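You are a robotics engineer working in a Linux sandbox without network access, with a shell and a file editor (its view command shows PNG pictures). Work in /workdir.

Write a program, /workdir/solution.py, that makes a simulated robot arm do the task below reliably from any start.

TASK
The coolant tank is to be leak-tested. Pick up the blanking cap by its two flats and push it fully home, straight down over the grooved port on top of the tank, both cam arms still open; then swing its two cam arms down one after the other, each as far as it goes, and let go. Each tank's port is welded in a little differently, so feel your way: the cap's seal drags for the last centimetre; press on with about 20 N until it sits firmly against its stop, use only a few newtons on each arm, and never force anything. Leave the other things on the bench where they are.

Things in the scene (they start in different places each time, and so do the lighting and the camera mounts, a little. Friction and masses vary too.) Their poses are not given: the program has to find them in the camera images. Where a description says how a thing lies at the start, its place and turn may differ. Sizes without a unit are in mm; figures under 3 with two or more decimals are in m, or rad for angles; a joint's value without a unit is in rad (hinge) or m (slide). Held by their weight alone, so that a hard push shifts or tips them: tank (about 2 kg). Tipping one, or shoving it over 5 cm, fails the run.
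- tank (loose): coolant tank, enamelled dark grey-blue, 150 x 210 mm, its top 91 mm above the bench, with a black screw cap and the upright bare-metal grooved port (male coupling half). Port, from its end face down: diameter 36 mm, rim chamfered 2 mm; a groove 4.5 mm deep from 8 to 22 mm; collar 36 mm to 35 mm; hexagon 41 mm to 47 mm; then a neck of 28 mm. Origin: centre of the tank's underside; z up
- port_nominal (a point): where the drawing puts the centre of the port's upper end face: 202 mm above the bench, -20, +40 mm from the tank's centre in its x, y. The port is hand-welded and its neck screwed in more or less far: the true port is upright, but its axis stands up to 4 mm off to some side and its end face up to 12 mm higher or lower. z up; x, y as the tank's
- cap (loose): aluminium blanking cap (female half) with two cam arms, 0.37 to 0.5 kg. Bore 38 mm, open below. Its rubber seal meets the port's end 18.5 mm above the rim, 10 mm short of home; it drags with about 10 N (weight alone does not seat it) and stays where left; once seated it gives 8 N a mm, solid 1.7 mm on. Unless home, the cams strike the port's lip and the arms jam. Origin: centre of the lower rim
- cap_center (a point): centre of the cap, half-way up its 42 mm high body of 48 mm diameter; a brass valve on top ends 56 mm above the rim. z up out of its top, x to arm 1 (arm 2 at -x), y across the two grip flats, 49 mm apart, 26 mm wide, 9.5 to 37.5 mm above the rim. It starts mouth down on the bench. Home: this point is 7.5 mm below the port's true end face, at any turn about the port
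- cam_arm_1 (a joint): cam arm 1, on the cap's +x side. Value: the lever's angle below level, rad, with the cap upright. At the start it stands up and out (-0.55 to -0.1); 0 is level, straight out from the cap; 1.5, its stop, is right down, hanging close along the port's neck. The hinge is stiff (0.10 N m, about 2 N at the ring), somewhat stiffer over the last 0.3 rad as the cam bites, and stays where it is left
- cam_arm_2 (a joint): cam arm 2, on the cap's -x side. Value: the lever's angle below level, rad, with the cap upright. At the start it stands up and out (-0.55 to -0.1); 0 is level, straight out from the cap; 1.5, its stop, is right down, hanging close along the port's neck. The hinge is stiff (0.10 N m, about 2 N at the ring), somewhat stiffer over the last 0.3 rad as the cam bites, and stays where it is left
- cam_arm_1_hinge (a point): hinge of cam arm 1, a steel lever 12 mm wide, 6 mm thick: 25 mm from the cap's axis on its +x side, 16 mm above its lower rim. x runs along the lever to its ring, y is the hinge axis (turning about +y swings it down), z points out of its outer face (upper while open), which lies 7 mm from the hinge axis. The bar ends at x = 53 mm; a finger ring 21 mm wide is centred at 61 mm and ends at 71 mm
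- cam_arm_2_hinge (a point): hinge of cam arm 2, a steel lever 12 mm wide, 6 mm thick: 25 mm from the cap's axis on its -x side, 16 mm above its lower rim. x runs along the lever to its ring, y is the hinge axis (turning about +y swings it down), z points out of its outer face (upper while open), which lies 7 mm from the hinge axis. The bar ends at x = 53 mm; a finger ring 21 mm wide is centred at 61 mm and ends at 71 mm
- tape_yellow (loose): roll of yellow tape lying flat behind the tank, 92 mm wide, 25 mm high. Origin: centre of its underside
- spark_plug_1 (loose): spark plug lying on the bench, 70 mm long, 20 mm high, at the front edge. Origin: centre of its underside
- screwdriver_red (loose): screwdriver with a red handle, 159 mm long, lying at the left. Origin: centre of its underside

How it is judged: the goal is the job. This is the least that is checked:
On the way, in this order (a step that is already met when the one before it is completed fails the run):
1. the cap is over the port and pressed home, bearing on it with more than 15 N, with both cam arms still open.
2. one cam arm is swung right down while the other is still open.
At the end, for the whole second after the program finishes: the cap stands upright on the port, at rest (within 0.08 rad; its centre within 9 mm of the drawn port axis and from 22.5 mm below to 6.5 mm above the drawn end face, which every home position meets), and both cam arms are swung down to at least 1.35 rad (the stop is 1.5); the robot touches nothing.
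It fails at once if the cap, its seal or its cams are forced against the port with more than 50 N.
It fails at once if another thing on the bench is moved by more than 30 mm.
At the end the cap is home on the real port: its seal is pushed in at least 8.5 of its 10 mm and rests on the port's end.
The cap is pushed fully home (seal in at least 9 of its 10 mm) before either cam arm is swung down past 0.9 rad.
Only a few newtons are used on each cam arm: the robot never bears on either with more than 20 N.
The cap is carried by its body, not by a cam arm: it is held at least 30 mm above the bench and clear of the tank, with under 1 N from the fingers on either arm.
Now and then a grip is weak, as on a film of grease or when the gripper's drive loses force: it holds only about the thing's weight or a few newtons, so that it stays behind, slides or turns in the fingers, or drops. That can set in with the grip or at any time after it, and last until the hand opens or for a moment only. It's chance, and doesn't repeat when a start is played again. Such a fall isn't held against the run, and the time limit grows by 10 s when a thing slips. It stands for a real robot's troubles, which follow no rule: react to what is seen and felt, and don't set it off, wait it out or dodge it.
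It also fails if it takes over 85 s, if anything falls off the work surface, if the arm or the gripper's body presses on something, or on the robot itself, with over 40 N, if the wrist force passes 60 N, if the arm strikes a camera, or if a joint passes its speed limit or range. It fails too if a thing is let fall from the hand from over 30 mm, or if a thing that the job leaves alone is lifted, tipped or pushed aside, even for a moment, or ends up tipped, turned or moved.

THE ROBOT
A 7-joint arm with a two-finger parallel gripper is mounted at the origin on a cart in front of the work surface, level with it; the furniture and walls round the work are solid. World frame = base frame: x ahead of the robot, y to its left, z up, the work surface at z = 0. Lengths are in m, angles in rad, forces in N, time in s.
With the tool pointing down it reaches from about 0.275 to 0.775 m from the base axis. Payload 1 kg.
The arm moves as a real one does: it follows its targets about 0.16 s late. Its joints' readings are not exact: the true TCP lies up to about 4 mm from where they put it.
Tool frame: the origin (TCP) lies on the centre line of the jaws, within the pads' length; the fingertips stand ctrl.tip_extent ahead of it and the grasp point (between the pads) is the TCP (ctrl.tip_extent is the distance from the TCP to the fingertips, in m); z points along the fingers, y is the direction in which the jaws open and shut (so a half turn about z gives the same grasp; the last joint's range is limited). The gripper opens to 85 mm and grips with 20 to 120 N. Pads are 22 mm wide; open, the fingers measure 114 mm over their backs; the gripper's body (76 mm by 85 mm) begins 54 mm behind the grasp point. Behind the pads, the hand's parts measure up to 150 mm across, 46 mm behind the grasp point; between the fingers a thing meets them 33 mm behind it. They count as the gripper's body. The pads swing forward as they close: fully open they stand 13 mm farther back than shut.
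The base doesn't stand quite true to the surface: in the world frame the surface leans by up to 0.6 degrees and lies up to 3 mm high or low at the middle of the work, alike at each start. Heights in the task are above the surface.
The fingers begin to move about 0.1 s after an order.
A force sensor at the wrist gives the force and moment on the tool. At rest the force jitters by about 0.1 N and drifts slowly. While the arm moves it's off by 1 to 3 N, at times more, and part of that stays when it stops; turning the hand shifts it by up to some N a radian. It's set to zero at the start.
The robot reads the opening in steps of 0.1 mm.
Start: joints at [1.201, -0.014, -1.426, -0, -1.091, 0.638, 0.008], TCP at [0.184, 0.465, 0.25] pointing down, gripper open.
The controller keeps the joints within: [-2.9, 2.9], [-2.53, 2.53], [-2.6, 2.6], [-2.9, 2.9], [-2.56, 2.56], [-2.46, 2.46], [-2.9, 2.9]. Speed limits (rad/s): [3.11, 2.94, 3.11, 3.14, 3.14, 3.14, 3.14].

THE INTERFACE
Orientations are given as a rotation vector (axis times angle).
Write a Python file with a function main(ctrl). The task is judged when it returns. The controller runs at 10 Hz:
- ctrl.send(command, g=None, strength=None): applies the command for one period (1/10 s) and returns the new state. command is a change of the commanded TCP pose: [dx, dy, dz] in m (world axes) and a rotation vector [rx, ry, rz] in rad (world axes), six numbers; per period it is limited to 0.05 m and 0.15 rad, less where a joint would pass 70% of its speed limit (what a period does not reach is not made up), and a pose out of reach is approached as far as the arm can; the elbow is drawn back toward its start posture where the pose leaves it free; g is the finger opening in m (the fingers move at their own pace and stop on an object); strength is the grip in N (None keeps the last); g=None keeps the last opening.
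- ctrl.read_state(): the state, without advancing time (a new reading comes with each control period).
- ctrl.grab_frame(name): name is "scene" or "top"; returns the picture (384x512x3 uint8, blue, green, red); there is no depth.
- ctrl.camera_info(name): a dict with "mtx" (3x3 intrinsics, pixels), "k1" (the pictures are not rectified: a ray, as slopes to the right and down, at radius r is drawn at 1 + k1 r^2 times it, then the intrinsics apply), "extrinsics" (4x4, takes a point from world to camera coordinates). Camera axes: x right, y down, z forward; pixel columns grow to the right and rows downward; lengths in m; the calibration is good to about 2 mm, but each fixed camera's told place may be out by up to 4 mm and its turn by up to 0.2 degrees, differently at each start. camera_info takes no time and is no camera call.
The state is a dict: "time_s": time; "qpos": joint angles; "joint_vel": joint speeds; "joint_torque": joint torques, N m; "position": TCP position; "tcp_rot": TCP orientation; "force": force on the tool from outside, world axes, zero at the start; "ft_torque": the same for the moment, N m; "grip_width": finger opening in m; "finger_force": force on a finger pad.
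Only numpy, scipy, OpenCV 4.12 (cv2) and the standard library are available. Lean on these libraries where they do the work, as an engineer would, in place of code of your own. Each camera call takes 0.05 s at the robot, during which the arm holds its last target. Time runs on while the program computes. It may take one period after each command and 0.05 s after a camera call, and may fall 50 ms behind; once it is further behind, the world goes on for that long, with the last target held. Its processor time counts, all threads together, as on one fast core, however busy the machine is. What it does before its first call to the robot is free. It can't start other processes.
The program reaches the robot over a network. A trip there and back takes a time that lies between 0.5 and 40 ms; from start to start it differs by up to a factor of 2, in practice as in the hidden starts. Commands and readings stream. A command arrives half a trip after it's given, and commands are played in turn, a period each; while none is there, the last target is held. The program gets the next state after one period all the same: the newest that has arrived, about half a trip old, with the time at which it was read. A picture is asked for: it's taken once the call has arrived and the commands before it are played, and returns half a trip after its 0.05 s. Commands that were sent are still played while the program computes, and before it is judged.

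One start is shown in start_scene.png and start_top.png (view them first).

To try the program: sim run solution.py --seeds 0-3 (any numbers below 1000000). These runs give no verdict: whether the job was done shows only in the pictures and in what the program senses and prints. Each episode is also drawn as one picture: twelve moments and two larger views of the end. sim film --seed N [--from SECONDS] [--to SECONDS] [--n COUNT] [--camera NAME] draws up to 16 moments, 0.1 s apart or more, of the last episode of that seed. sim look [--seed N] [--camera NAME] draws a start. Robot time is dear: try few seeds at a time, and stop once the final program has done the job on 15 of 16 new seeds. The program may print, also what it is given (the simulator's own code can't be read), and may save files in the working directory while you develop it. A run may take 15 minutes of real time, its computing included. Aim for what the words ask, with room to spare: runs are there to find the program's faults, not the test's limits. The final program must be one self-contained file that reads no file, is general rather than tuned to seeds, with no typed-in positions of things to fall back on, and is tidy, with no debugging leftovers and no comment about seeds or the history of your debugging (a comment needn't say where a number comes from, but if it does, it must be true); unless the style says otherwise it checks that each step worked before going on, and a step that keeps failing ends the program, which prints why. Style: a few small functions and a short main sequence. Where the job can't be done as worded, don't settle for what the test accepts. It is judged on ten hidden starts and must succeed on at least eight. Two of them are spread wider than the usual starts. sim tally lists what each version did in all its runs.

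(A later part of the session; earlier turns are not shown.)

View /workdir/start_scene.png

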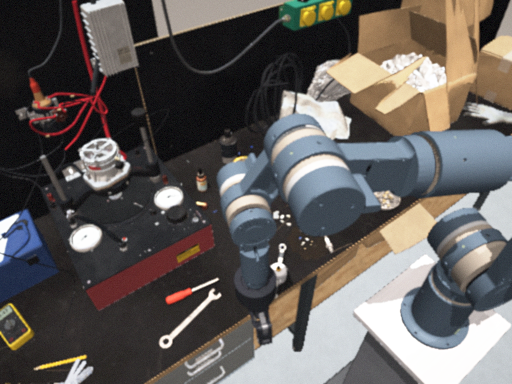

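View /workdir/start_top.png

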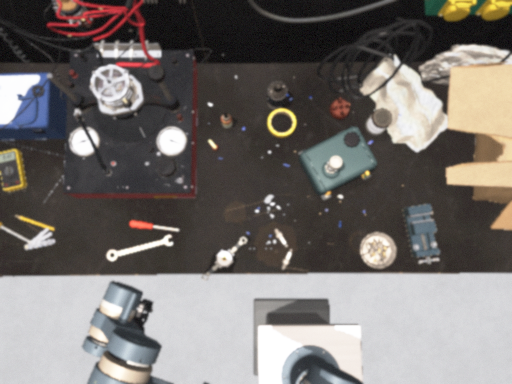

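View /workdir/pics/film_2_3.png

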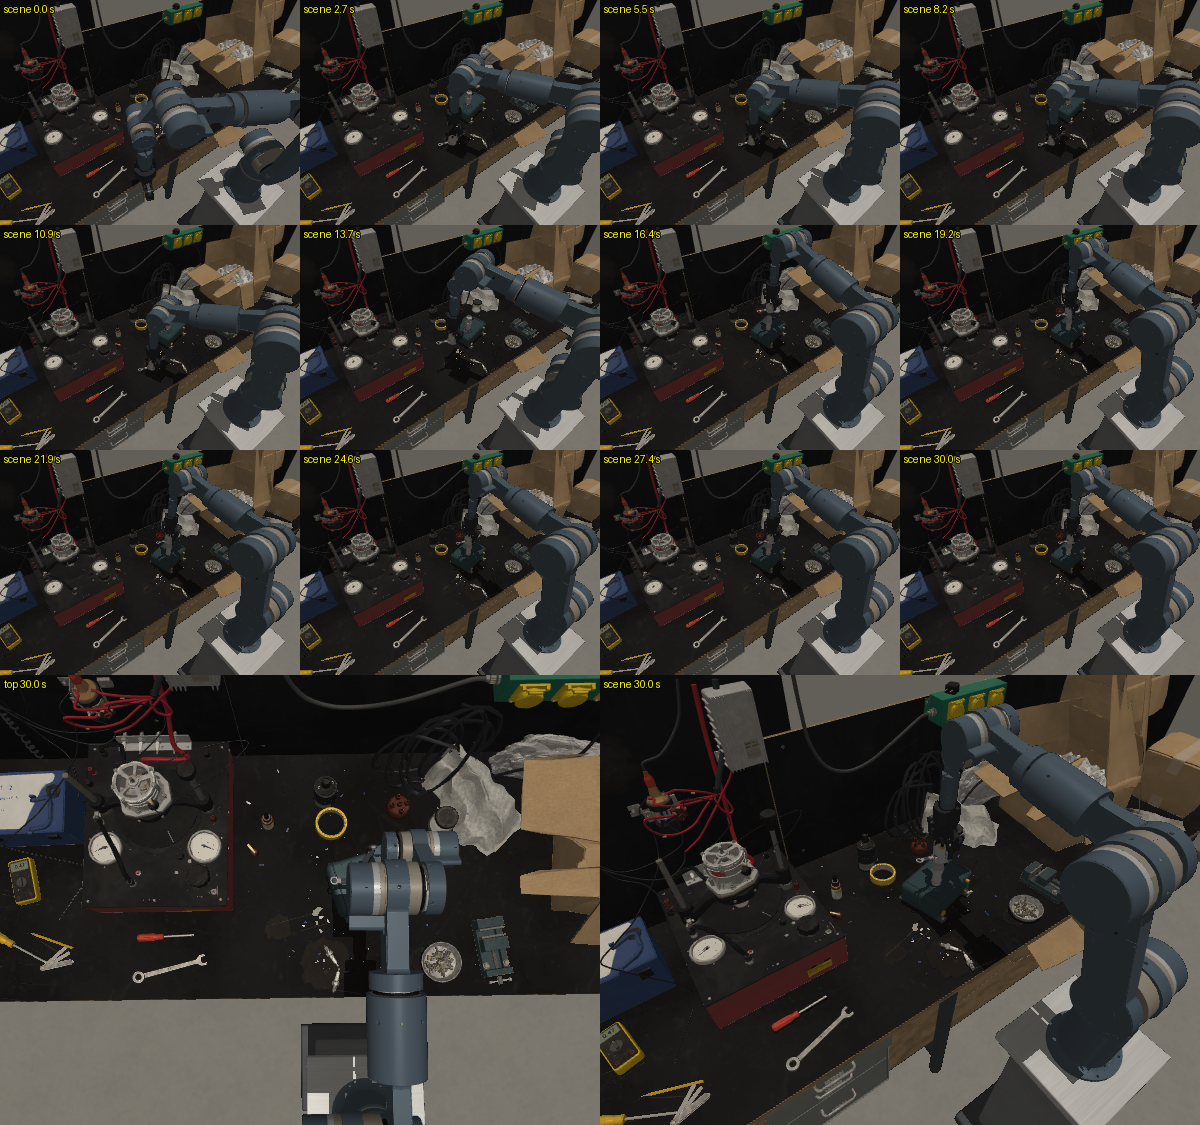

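```bash
cd /workdir; cat > solution.py <<'E'
"""Fit the blanking cap on the tank's grooved port and close its two cam arms."""
import cv2
import numpy as np
from scipy import ndimage, optimize
from scipy.spatial.transform import Rotation

# The parts, m and rad. Heights on the cap are above its rim.
PORT_HEIGHT, PORT_RADIUS, PORT_FACE_RADIUS = 0.202, 0.018, 0.016
CAP_TOP, VALVE_TOP, FLATS_APART = 0.042, 0.056, 0.049
SEAL_TRAVEL, HOME_DEPTH = 0.010, 0.0285
HINGE_OUT, HINGE_UP, LEVER_FACE, LEVER_STOP = 0.025, 0.016, 0.007, 1.5

# The hand, and how it is used.
OPEN, PAD_HALF_WIDTH, SENSOR_BEHIND_TCP = 0.085, 0.011, 0.160
GRIP_HEIGHT, GRIP_FORCE = 0.032, 70.0
PRESS_FORCE, LEVER_FORCE = 21.0, 8.0
LEAN = 0.5
UP = np.array([0.0, 0.0, 1.0])


class Failed(Exception):
    """A step did not work; the message says why."""


# ---------------------------------------------------------------- seeing

def photograph(ctrl):
    """A picture from the top camera, averaged against noise, and that camera's calibration."""
    frames = [ctrl.grab_frame("top") for _ in range(3)]
    return np.mean(frames, axis=0).astype(np.float32), ctrl.camera_info("top")


def plan_view(photo, z, centre, half, step):
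    """Redraw a photo as a square map of the level plane at height z; also give each cell's x, y."""
    picture, camera = photo
    n = 2 * round(half / step) + 1
    corner = np.asarray(centre) - step * (n // 2)
    to_world = np.array([[0, step, corner[0]], [step, 0, corner[1]], [0, 0, z], [0, 0, 1]])
    to_cell = np.linalg.inv(np.asarray(camera["extrinsics"])[:3] @ to_world)
    maps = cv2.initUndistortRectifyMap(np.asarray(camera["mtx"]), np.array([camera["k1"], 0, 0, 0]),
                                       to_cell, np.eye(3), (n, n), cv2.CV_32FC1)
    return cv2.remap(picture, *maps, cv2.INTER_CUBIC), corner + step * np.dstack(np.indices((n, n)))


def spot_port(photo):
    """Rough x, y of the port: bright metal with grey-blue enamel all round it."""
    view, xy = plan_view(photo, PORT_HEIGHT, (0.5, 0), 0.45, 0.002)
    blue, green, red = cv2.split(cv2.GaussianBlur(view, (0, 0), 1))
    enamel = (green > 1.06 * red) & (blue > 0.9 * red) & (green > 1.1 * np.median(green))
    metal = cv2.morphologyEx(red, cv2.MORPH_TOPHAT, np.ones((29, 29), np.uint8))
    metal = cv2.erode(metal, cv2.getStructuringElement(cv2.MORPH_ELLIPSE, (11, 11)))
    cue = metal * cv2.blur(enamel.astype(np.float32), (55, 55))
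    return xy[np.unravel_index(np.argmax(cue), cue.shape)]


def find_port(photo):
    """x, y of the port's end face at its drawn height, and how far it shifts per metre more height."""
    rough = spot_port(photo)
    view, xy = plan_view(photo, PORT_HEIGHT, rough, 0.05, 0.0005)
    red = view[..., 2]
    metal = red > (np.median(red) + np.percentile(red, 96)) / 2
    contours, _ = cv2.findContours(metal.astype(np.uint8), cv2.RETR_EXTERNAL, cv2.CHAIN_APPROX_NONE)
    columns, rows = max(contours, key=cv2.contourArea)[:, 0].T
    eye = np.linalg.inv(photo[1]["extrinsics"])[:3, 3]
    slope = (eye[:2] - rough) / (eye[2] - PORT_HEIGHT)
    nearness = xy[rows, columns] @ slope / np.linalg.norm(slope)
    edge = xy[rows, columns][nearness < nearness.min() + 0.02]  # on the near side the neck joins the outline
    circle = optimize.least_squares(lambda c: np.linalg.norm(edge - c[:2], axis=1) - c[2],
                                    [*edge.mean(axis=0), PORT_RADIUS], loss="soft_l1", f_scale=0.0005).x
    if abs(circle[2] - PORT_RADIUS) > 0.004:
        raise Failed("the port is not to be seen")
    return circle[:2], slope


def cap_drawing(xy, x, y, yaw):
    """Brightness (0 to 1) of the open cap seen from above, at the points xy."""
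    def inside(margin):
        return 0.5 + 0.5 * np.tanh(margin / 0.003)

    along = np.abs((xy - (x, y)) @ (np.cos(yaw), np.sin(yaw)))
    across = np.abs((xy - (x, y)) @ (-np.sin(yaw), np.cos(yaw)))
    to_axis, to_ring = np.hypot(along, across), np.hypot(along - 0.081, across)
    body = inside(0.026 - to_axis) - 0.6 * inside(0.005 - to_axis)
    bars = inside(0.006 - across) * inside(0.073 - along) * inside(to_axis - 0.02)
    rings = inside(0.011 - to_ring) - inside(0.005 - to_ring)
    return np.maximum(body, 0.75 * np.maximum(bars, rings))


def spot_valves(view, metal):
    """The cells that look most like a brass dot amid bright metal."""
    yellow = view[..., 2] - view[..., 0]
    dot = cv2.GaussianBlur(yellow, (0, 0), 1.5) - cv2.GaussianBlur(yellow, (0, 0), 5)
    radius = np.hypot(*(np.indices((21, 21)) - 10))
    cue = np.clip(dot, 0, 20) * cv2.erode(metal, ((radius > 5) & (radius < 9.5)).astype(np.uint8))
    peaks = np.argwhere(cue == ndimage.maximum_filter(cue, 15))
    return [tuple(peak) for peak in peaks[np.argsort(-cue[tuple(peaks.T)])[:4]]]


def find_cap(photo, rim_height):
    """x, y and turn of the cap, taken to stand upright with its rim at the given height."""
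    view, xy = plan_view(photo, rim_height + CAP_TOP, (0.5, 0), 0.5, 0.002)
    metal = cv2.morphologyEx(view[..., 0], cv2.MORPH_TOPHAT, np.ones((37, 37), np.uint8))
    patches = {peak: cv2.getRectSubPix(metal, (101, 101), (float(peak[1]), float(peak[0])))
               for peak in spot_valves(view, metal)}
    cells = 0.002 * (np.dstack(np.indices((101, 101))) - 50)
    to_axis = np.linalg.norm(cells, axis=2)

    def near(yaw):
        return (to_axis < 0.04) | (to_axis < 0.098) & (np.abs(cells @ (-np.sin(yaw), np.cos(yaw))) < 0.018)

    likeness, yaw, peak = max(
        (np.nan_to_num(np.corrcoef(patch[near(yaw)], cap_drawing(cells[near(yaw)], 0, 0, yaw))[0, 1]), yaw, peak)
        for yaw in np.radians(np.arange(0, 180, 5)) for peak, patch in patches.items())
    if likeness < 0.66:
        raise Failed("no upright cap is to be seen")
    points, seen = cells[near(yaw)], patches[peak][near(yaw)]
    fit = optimize.least_squares(lambda p: p[3] + p[4] * cap_drawing(points, *p[:3]) - seen, [0, 0, yaw, 0, 200],
                                 x_scale=[0.001, 0.001, 0.02, 10, 10], loss="soft_l1", f_scale=20).x
    return xy[peak] + fit[:2], fit[2]


# ---------------------------------------------------------------- moving and feeling

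def pointing_down(yaw, lean=0.0):
    """Tool orientation with its x axis at yaw; a positive lean tips the wrist out toward that side."""
    return Rotation.from_euler("xyz", [np.pi, lean, yaw])


def nearest_turn(yaw, wanted):
    """Of yaw and its half turns, the one nearest to wanted."""
    return wanted + (yaw - wanted + np.pi / 2) % np.pi - np.pi / 2


def bearing(xy):
    return np.arctan2(xy[1], xy[0])


class Arm:
    """Keeps the commanded pose, so that moves can be given as absolute poses."""

    def __init__(self, ctrl):
        self.ctrl = ctrl
        self.state = ctrl.read_state()
        self.target, self.turn = self.position, Rotation.from_rotvec(self.state["tcp_rot"])

    @property
    def position(self):
        return np.array(self.state["position"])

    @property
    def wrench(self):
        return np.r_[self.state["force"], self.state["ft_torque"]]

    def step(self, target=None, turn=None, **grip):
        target = self.target if target is None else np.array(target)
        turn = self.turn if turn is None else turn
        self.state = self.ctrl.send(np.r_[target - self.target, (turn * self.turn.inv()).as_rotvec()], **grip)
        self.target, self.turn = target, turn

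    def rest(self, periods, **grip):
        """Hold still; give the mean wrench over the later half of that time."""
        readings = []
        for _ in range(periods):
            self.step(**grip)
            readings.append(self.wrench)
        return np.mean(readings[periods // 2:], axis=0)

    def move(self, target, turn=None, speed=0.35, **grip):
        start, start_turn = self.target, self.turn
        shift = np.array(target) - start
        twist = np.zeros(3) if turn is None else (turn * start_turn.inv()).as_rotvec()
        seconds = max(1.5 * np.linalg.norm(shift) / speed, 1.5 * np.linalg.norm(twist) / 1.2, 0.3)
        for u in np.linspace(0, 1, int(np.ceil(10 * seconds)) + 1)[1:]:
            eased = u * u * (3 - 2 * u)
            self.step(start + eased * shift, Rotation.from_rotvec(eased * twist) * start_turn, **grip)


def contact_point(load, below_tcp):
    """Where, in x and y from the TCP, a mainly upward load acts in a level plane below the TCP."""
    force, moment = load[:3], load[3:]
    lever = SENSOR_BEHIND_TCP + below_tcp
    return np.array([-moment[1] - lever * force[0], moment[0] - lever * force[1]]) / force[2]


def press_down(arm, zero, lowest):
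    """Lower until PRESS_FORCE is borne; give the load and the travel made against a seal-like drag."""
    dragged, firm = 0.0, 0
    while firm < 3:
        load, height = arm.wrench - zero, arm.position[2]
        if height < lowest:
            raise Failed("nothing stopped the press")
        sink = np.clip(0.00005 * (PRESS_FORCE + 1 - load[2]), -0.0005, 0.0009)
        arm.step(arm.target - sink * UP)
        dragged += (height - arm.position[2]) * (load[2] > 5)
        firm = firm + 1 if load[2] > PRESS_FORCE - 2 else 0
    return arm.rest(4) - zero, dragged


# ---------------------------------------------------------------- the job

def pick_up(arm, xy, yaw, rim_height):
    grip = np.r_[xy, rim_height + GRIP_HEIGHT]
    arm.move(grip + 0.08 * UP, pointing_down(nearest_turn(yaw, bearing(xy))), g=OPEN)
    arm.move(grip - 0.001 * UP, speed=0.15)
    empty = arm.rest(4)
    arm.step(grip + 0.0015 * UP)  # the pads swing down as they close: be ready to give way
    for width in np.linspace(0.075, 0.04, 6):
        arm.step(g=width, strength=GRIP_FORCE)
    arm.rest(3)
    print("grip", arm.position, arm.state["grip_width"], arm.wrench - empty)
    arm.move(grip + 0.06 * UP, speed=0.15)
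    load = arm.rest(6) - empty
    print("weight", load, contact_point(load, 0.01))


def seat_cap(arm, port, slope):
    yaw = nearest_turn(bearing(port) + np.pi / 2, arm.turn.as_euler("xyz")[2] + bearing(port) - bearing(arm.target))
    face = PORT_HEIGHT + GRIP_HEIGHT
    arm.move([*arm.target[:2], face + 0.04])
    arm.move([*port, face + 0.04], pointing_down(yaw))
    aim, start = port, face + 0.022
    offsets = 0.0005 * (np.dstack(np.indices((81, 81))) - 40)
    belief = np.exp(-0.5 * np.sum(offsets**2, axis=2) / 0.005**2)
    for _ in range(7):
        arm.move([*aim, start], speed=0.1)
        load, dragged = press_down(arm, arm.rest(6), face - HOME_DEPTH - 0.025)
        here = arm.position
        print("press", here, load, dragged, contact_point(load, GRIP_HEIGHT))
        if dragged > 0.7 * SEAL_TRAVEL:
            return here, yaw
        places = port + slope * (here[2] - face) + offsets
        touch = here[:2] + contact_point(load, GRIP_HEIGHT)
        beyond = np.maximum(np.linalg.norm(places - touch, axis=2) - PORT_FACE_RADIUS, 0)
        belief *= 0.02 + np.exp(-0.5 * (beyond / 0.003)**2)
        belief *= np.where(np.linalg.norm(places - here[:2], axis=2) < 0.0025, 0.05, 1)
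        aim = places[np.unravel_index(np.argmax(ndimage.gaussian_filter(belief, 4)), belief.shape)]
        start = here[2] + 0.006
        arm.move([*here[:2], start + 0.004], speed=0.05)
        arm.rest(2)
    raise Failed("the cap does not go over the port")


def confirm_home(arm, seat):
    tip = arm.ctrl.tip_extent
    valve = seat[2] - GRIP_HEIGHT + VALVE_TOP
    arm.rest(5, g=OPEN)
    arm.move([*seat[:2], valve + tip + 0.025], speed=0.12)
    arm.rest(7, g=0.0, strength=20.0)
    arm.move([*seat[:2], valve + tip + 0.012], speed=0.1)
    load, sunk = press_down(arm, arm.rest(4), valve + tip - 0.025)
    print("valve", arm.position[2] - tip - valve, load, sunk, contact_point(load, tip))
    rim = np.r_[seat[:2], arm.position[2] - tip - VALVE_TOP]
    arm.move(arm.target + 0.03 * UP, speed=0.1)
    return rim


def swing_lever(arm, rim, yaw, side):
    out = side * np.array([np.cos(yaw), np.sin(yaw), 0])
    hinge = rim + HINGE_OUT * out + HINGE_UP * UP

    def along(angle):
        return np.cos(angle) * out - np.sin(angle) * UP

    def normal(angle):
        return np.sin(angle) * out + np.cos(angle) * UP

    def tcp(angle):
        reach = np.interp(angle, [LEAN, LEVER_STOP], [0.044, 0.053])
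        stand_off = LEVER_FACE + PAD_HALF_WIDTH * abs(np.sin(angle - LEAN))
        return hinge + reach * along(angle) + stand_off * normal(angle) + arm.ctrl.tip_extent * normal(LEAN)

    start = tcp(-0.55) + 0.015 * UP + 0.006 * out
    arm.move(start + 0.012 * UP, pointing_down(yaw, side * LEAN), speed=0.2)
    zero = arm.rest(5)
    arm.move(start, speed=0.05)
    path = [*np.linspace(start, tcp(-0.5), 5)[1:], *map(tcp, np.arange(-0.43, 1.15, 0.07)),
            *map(tcp, np.linspace(1.15, LEVER_STOP, 14)),
            *(tcp(LEVER_STOP) - d * normal(LEVER_STOP) for d in np.arange(0.001, 0.03, 0.001))]
    for point in path:
        arm.step(point)
        if np.linalg.norm((arm.wrench - zero)[:3]) > LEVER_FORCE:
            break
    load = arm.rest(3) - zero
    print("lever", load, (arm.position - tcp(LEVER_STOP)) @ normal(LEVER_STOP), (arm.position - tcp(LEVER_STOP)) @ along(LEVER_STOP))
    arm.move(arm.position + 0.025 * out + 0.005 * UP, speed=0.1)
    arm.move([*arm.target[:2], start[2] + 0.02], speed=0.2)


def main(ctrl):
    arm = Arm(ctrl)
    photo = photograph(ctrl)
    port, slope = find_port(photo)
    print("port", port)
    pick_up(arm, *find_cap(photo, 0.0), 0.0)
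    seat, yaw = seat_cap(arm, port, slope)
    rim = confirm_home(arm, seat)
    for side in (1, -1):
        swing_lever(arm, rim, yaw, side)
E
cat > dev/wrap.py <<'E'
"""Runs solution.py with every state logged."""
import sys, pickle, os, glob, numpy as np, cv2
sys.path.insert(0,'/workdir'); sys.dont_write_bytecode=True
import solution
np.set_printoptions(precision=4,suppress=True,linewidth=200)
class Spy:
    def __init__(s,c): s.c=c; s.log=[]; s.cmd=None; s.tip_extent=c.tip_extent; s.frames=[]
    def read_state(s):
        st=s.c.read_state()
        if s.cmd is None: s.cmd=np.array(st['position'])
        return st
    def camera_info(s,n): return s.c.camera_info(n)
    def grab_frame(s,n):
        f=s.c.grab_frame(n); s.frames.append(f); return f
    def send(s,cmd,**k):
        st=s.c.send(cmd,**k); s.cmd=s.cmd+np.array(cmd[:3])
        f=sys._getframe(1)
        while f.f_code.co_name in('step','rest','move'): f=f.f_back
        s.log.append(dict(st,cmd=s.cmd.copy(),tag=f.f_code.co_name[:6])); return st
def main(c):
    s=Spy(c)
    try: solution.main(s)
    finally:
        import time
        n=f"{time.time()%1e6:.0f}_{int(abs(s.c.camera_info('top')['mtx'][0,0])*1000)%1000}"
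        os.makedirs('/workdir/dev/logs',exist_ok=True)
        pickle.dump(s.log,open(f'/workdir/dev/logs/{n}.pkl','wb'))
        pickle.dump((s.frames,c.camera_info('top'),c.grab_frame('scene'),c.camera_info('scene')),open(f'/workdir/dev/logs/{n}.img','wb'))
        print('log',n)
E
sim run dev/wrap.py --seeds 3
```

```text
seed 3: ran (42.84 s, 0.09 s of it while the program computed)
  peaks (forces smoothed over 0.04 s; joint_speed as a share of its limit): {'wrist_N': 25.41, 'joint_speed': 0.36}
  printed:
    port [0.5996 0.005 ]
    grip [0.4719 0.218  0.0327] 0.047704 [ 0.3967  1.891   5.9829  0.339  -0.1481  0.0091]
    weight [ 0.1233  0.4707 -4.9739 -0.0158 -0.0118 -0.003 ] [0.0018 0.0193]
    press [0.6009 0.005  0.1995] [ 0.4447 -0.3179 19.2852 -0.0181 -0.1564 -0.0159] 0.011320830475658267 [0.0037 0.0022]
    valve 0.0016200963104236188 [-5.479  -0.0157 24.7615  0.1147  1.049   0.0136] 0.00024658359118914785 [-0.0028  0.0047]
    lever [ 0.0381  5.0709 -5.4168  1.3486  0.0392 -0.0104] -0.0037255281452277435 0.0007444925820839424
    lever [-0.0105 -6.814   1.5271 -0.929   0.0045 -0.0129] -0.02797455164009039 -0.0013220194457107034
    log 226661_711
seed 3 drawn, picture: /workdir/pics/film_3_3.png
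1 run
```

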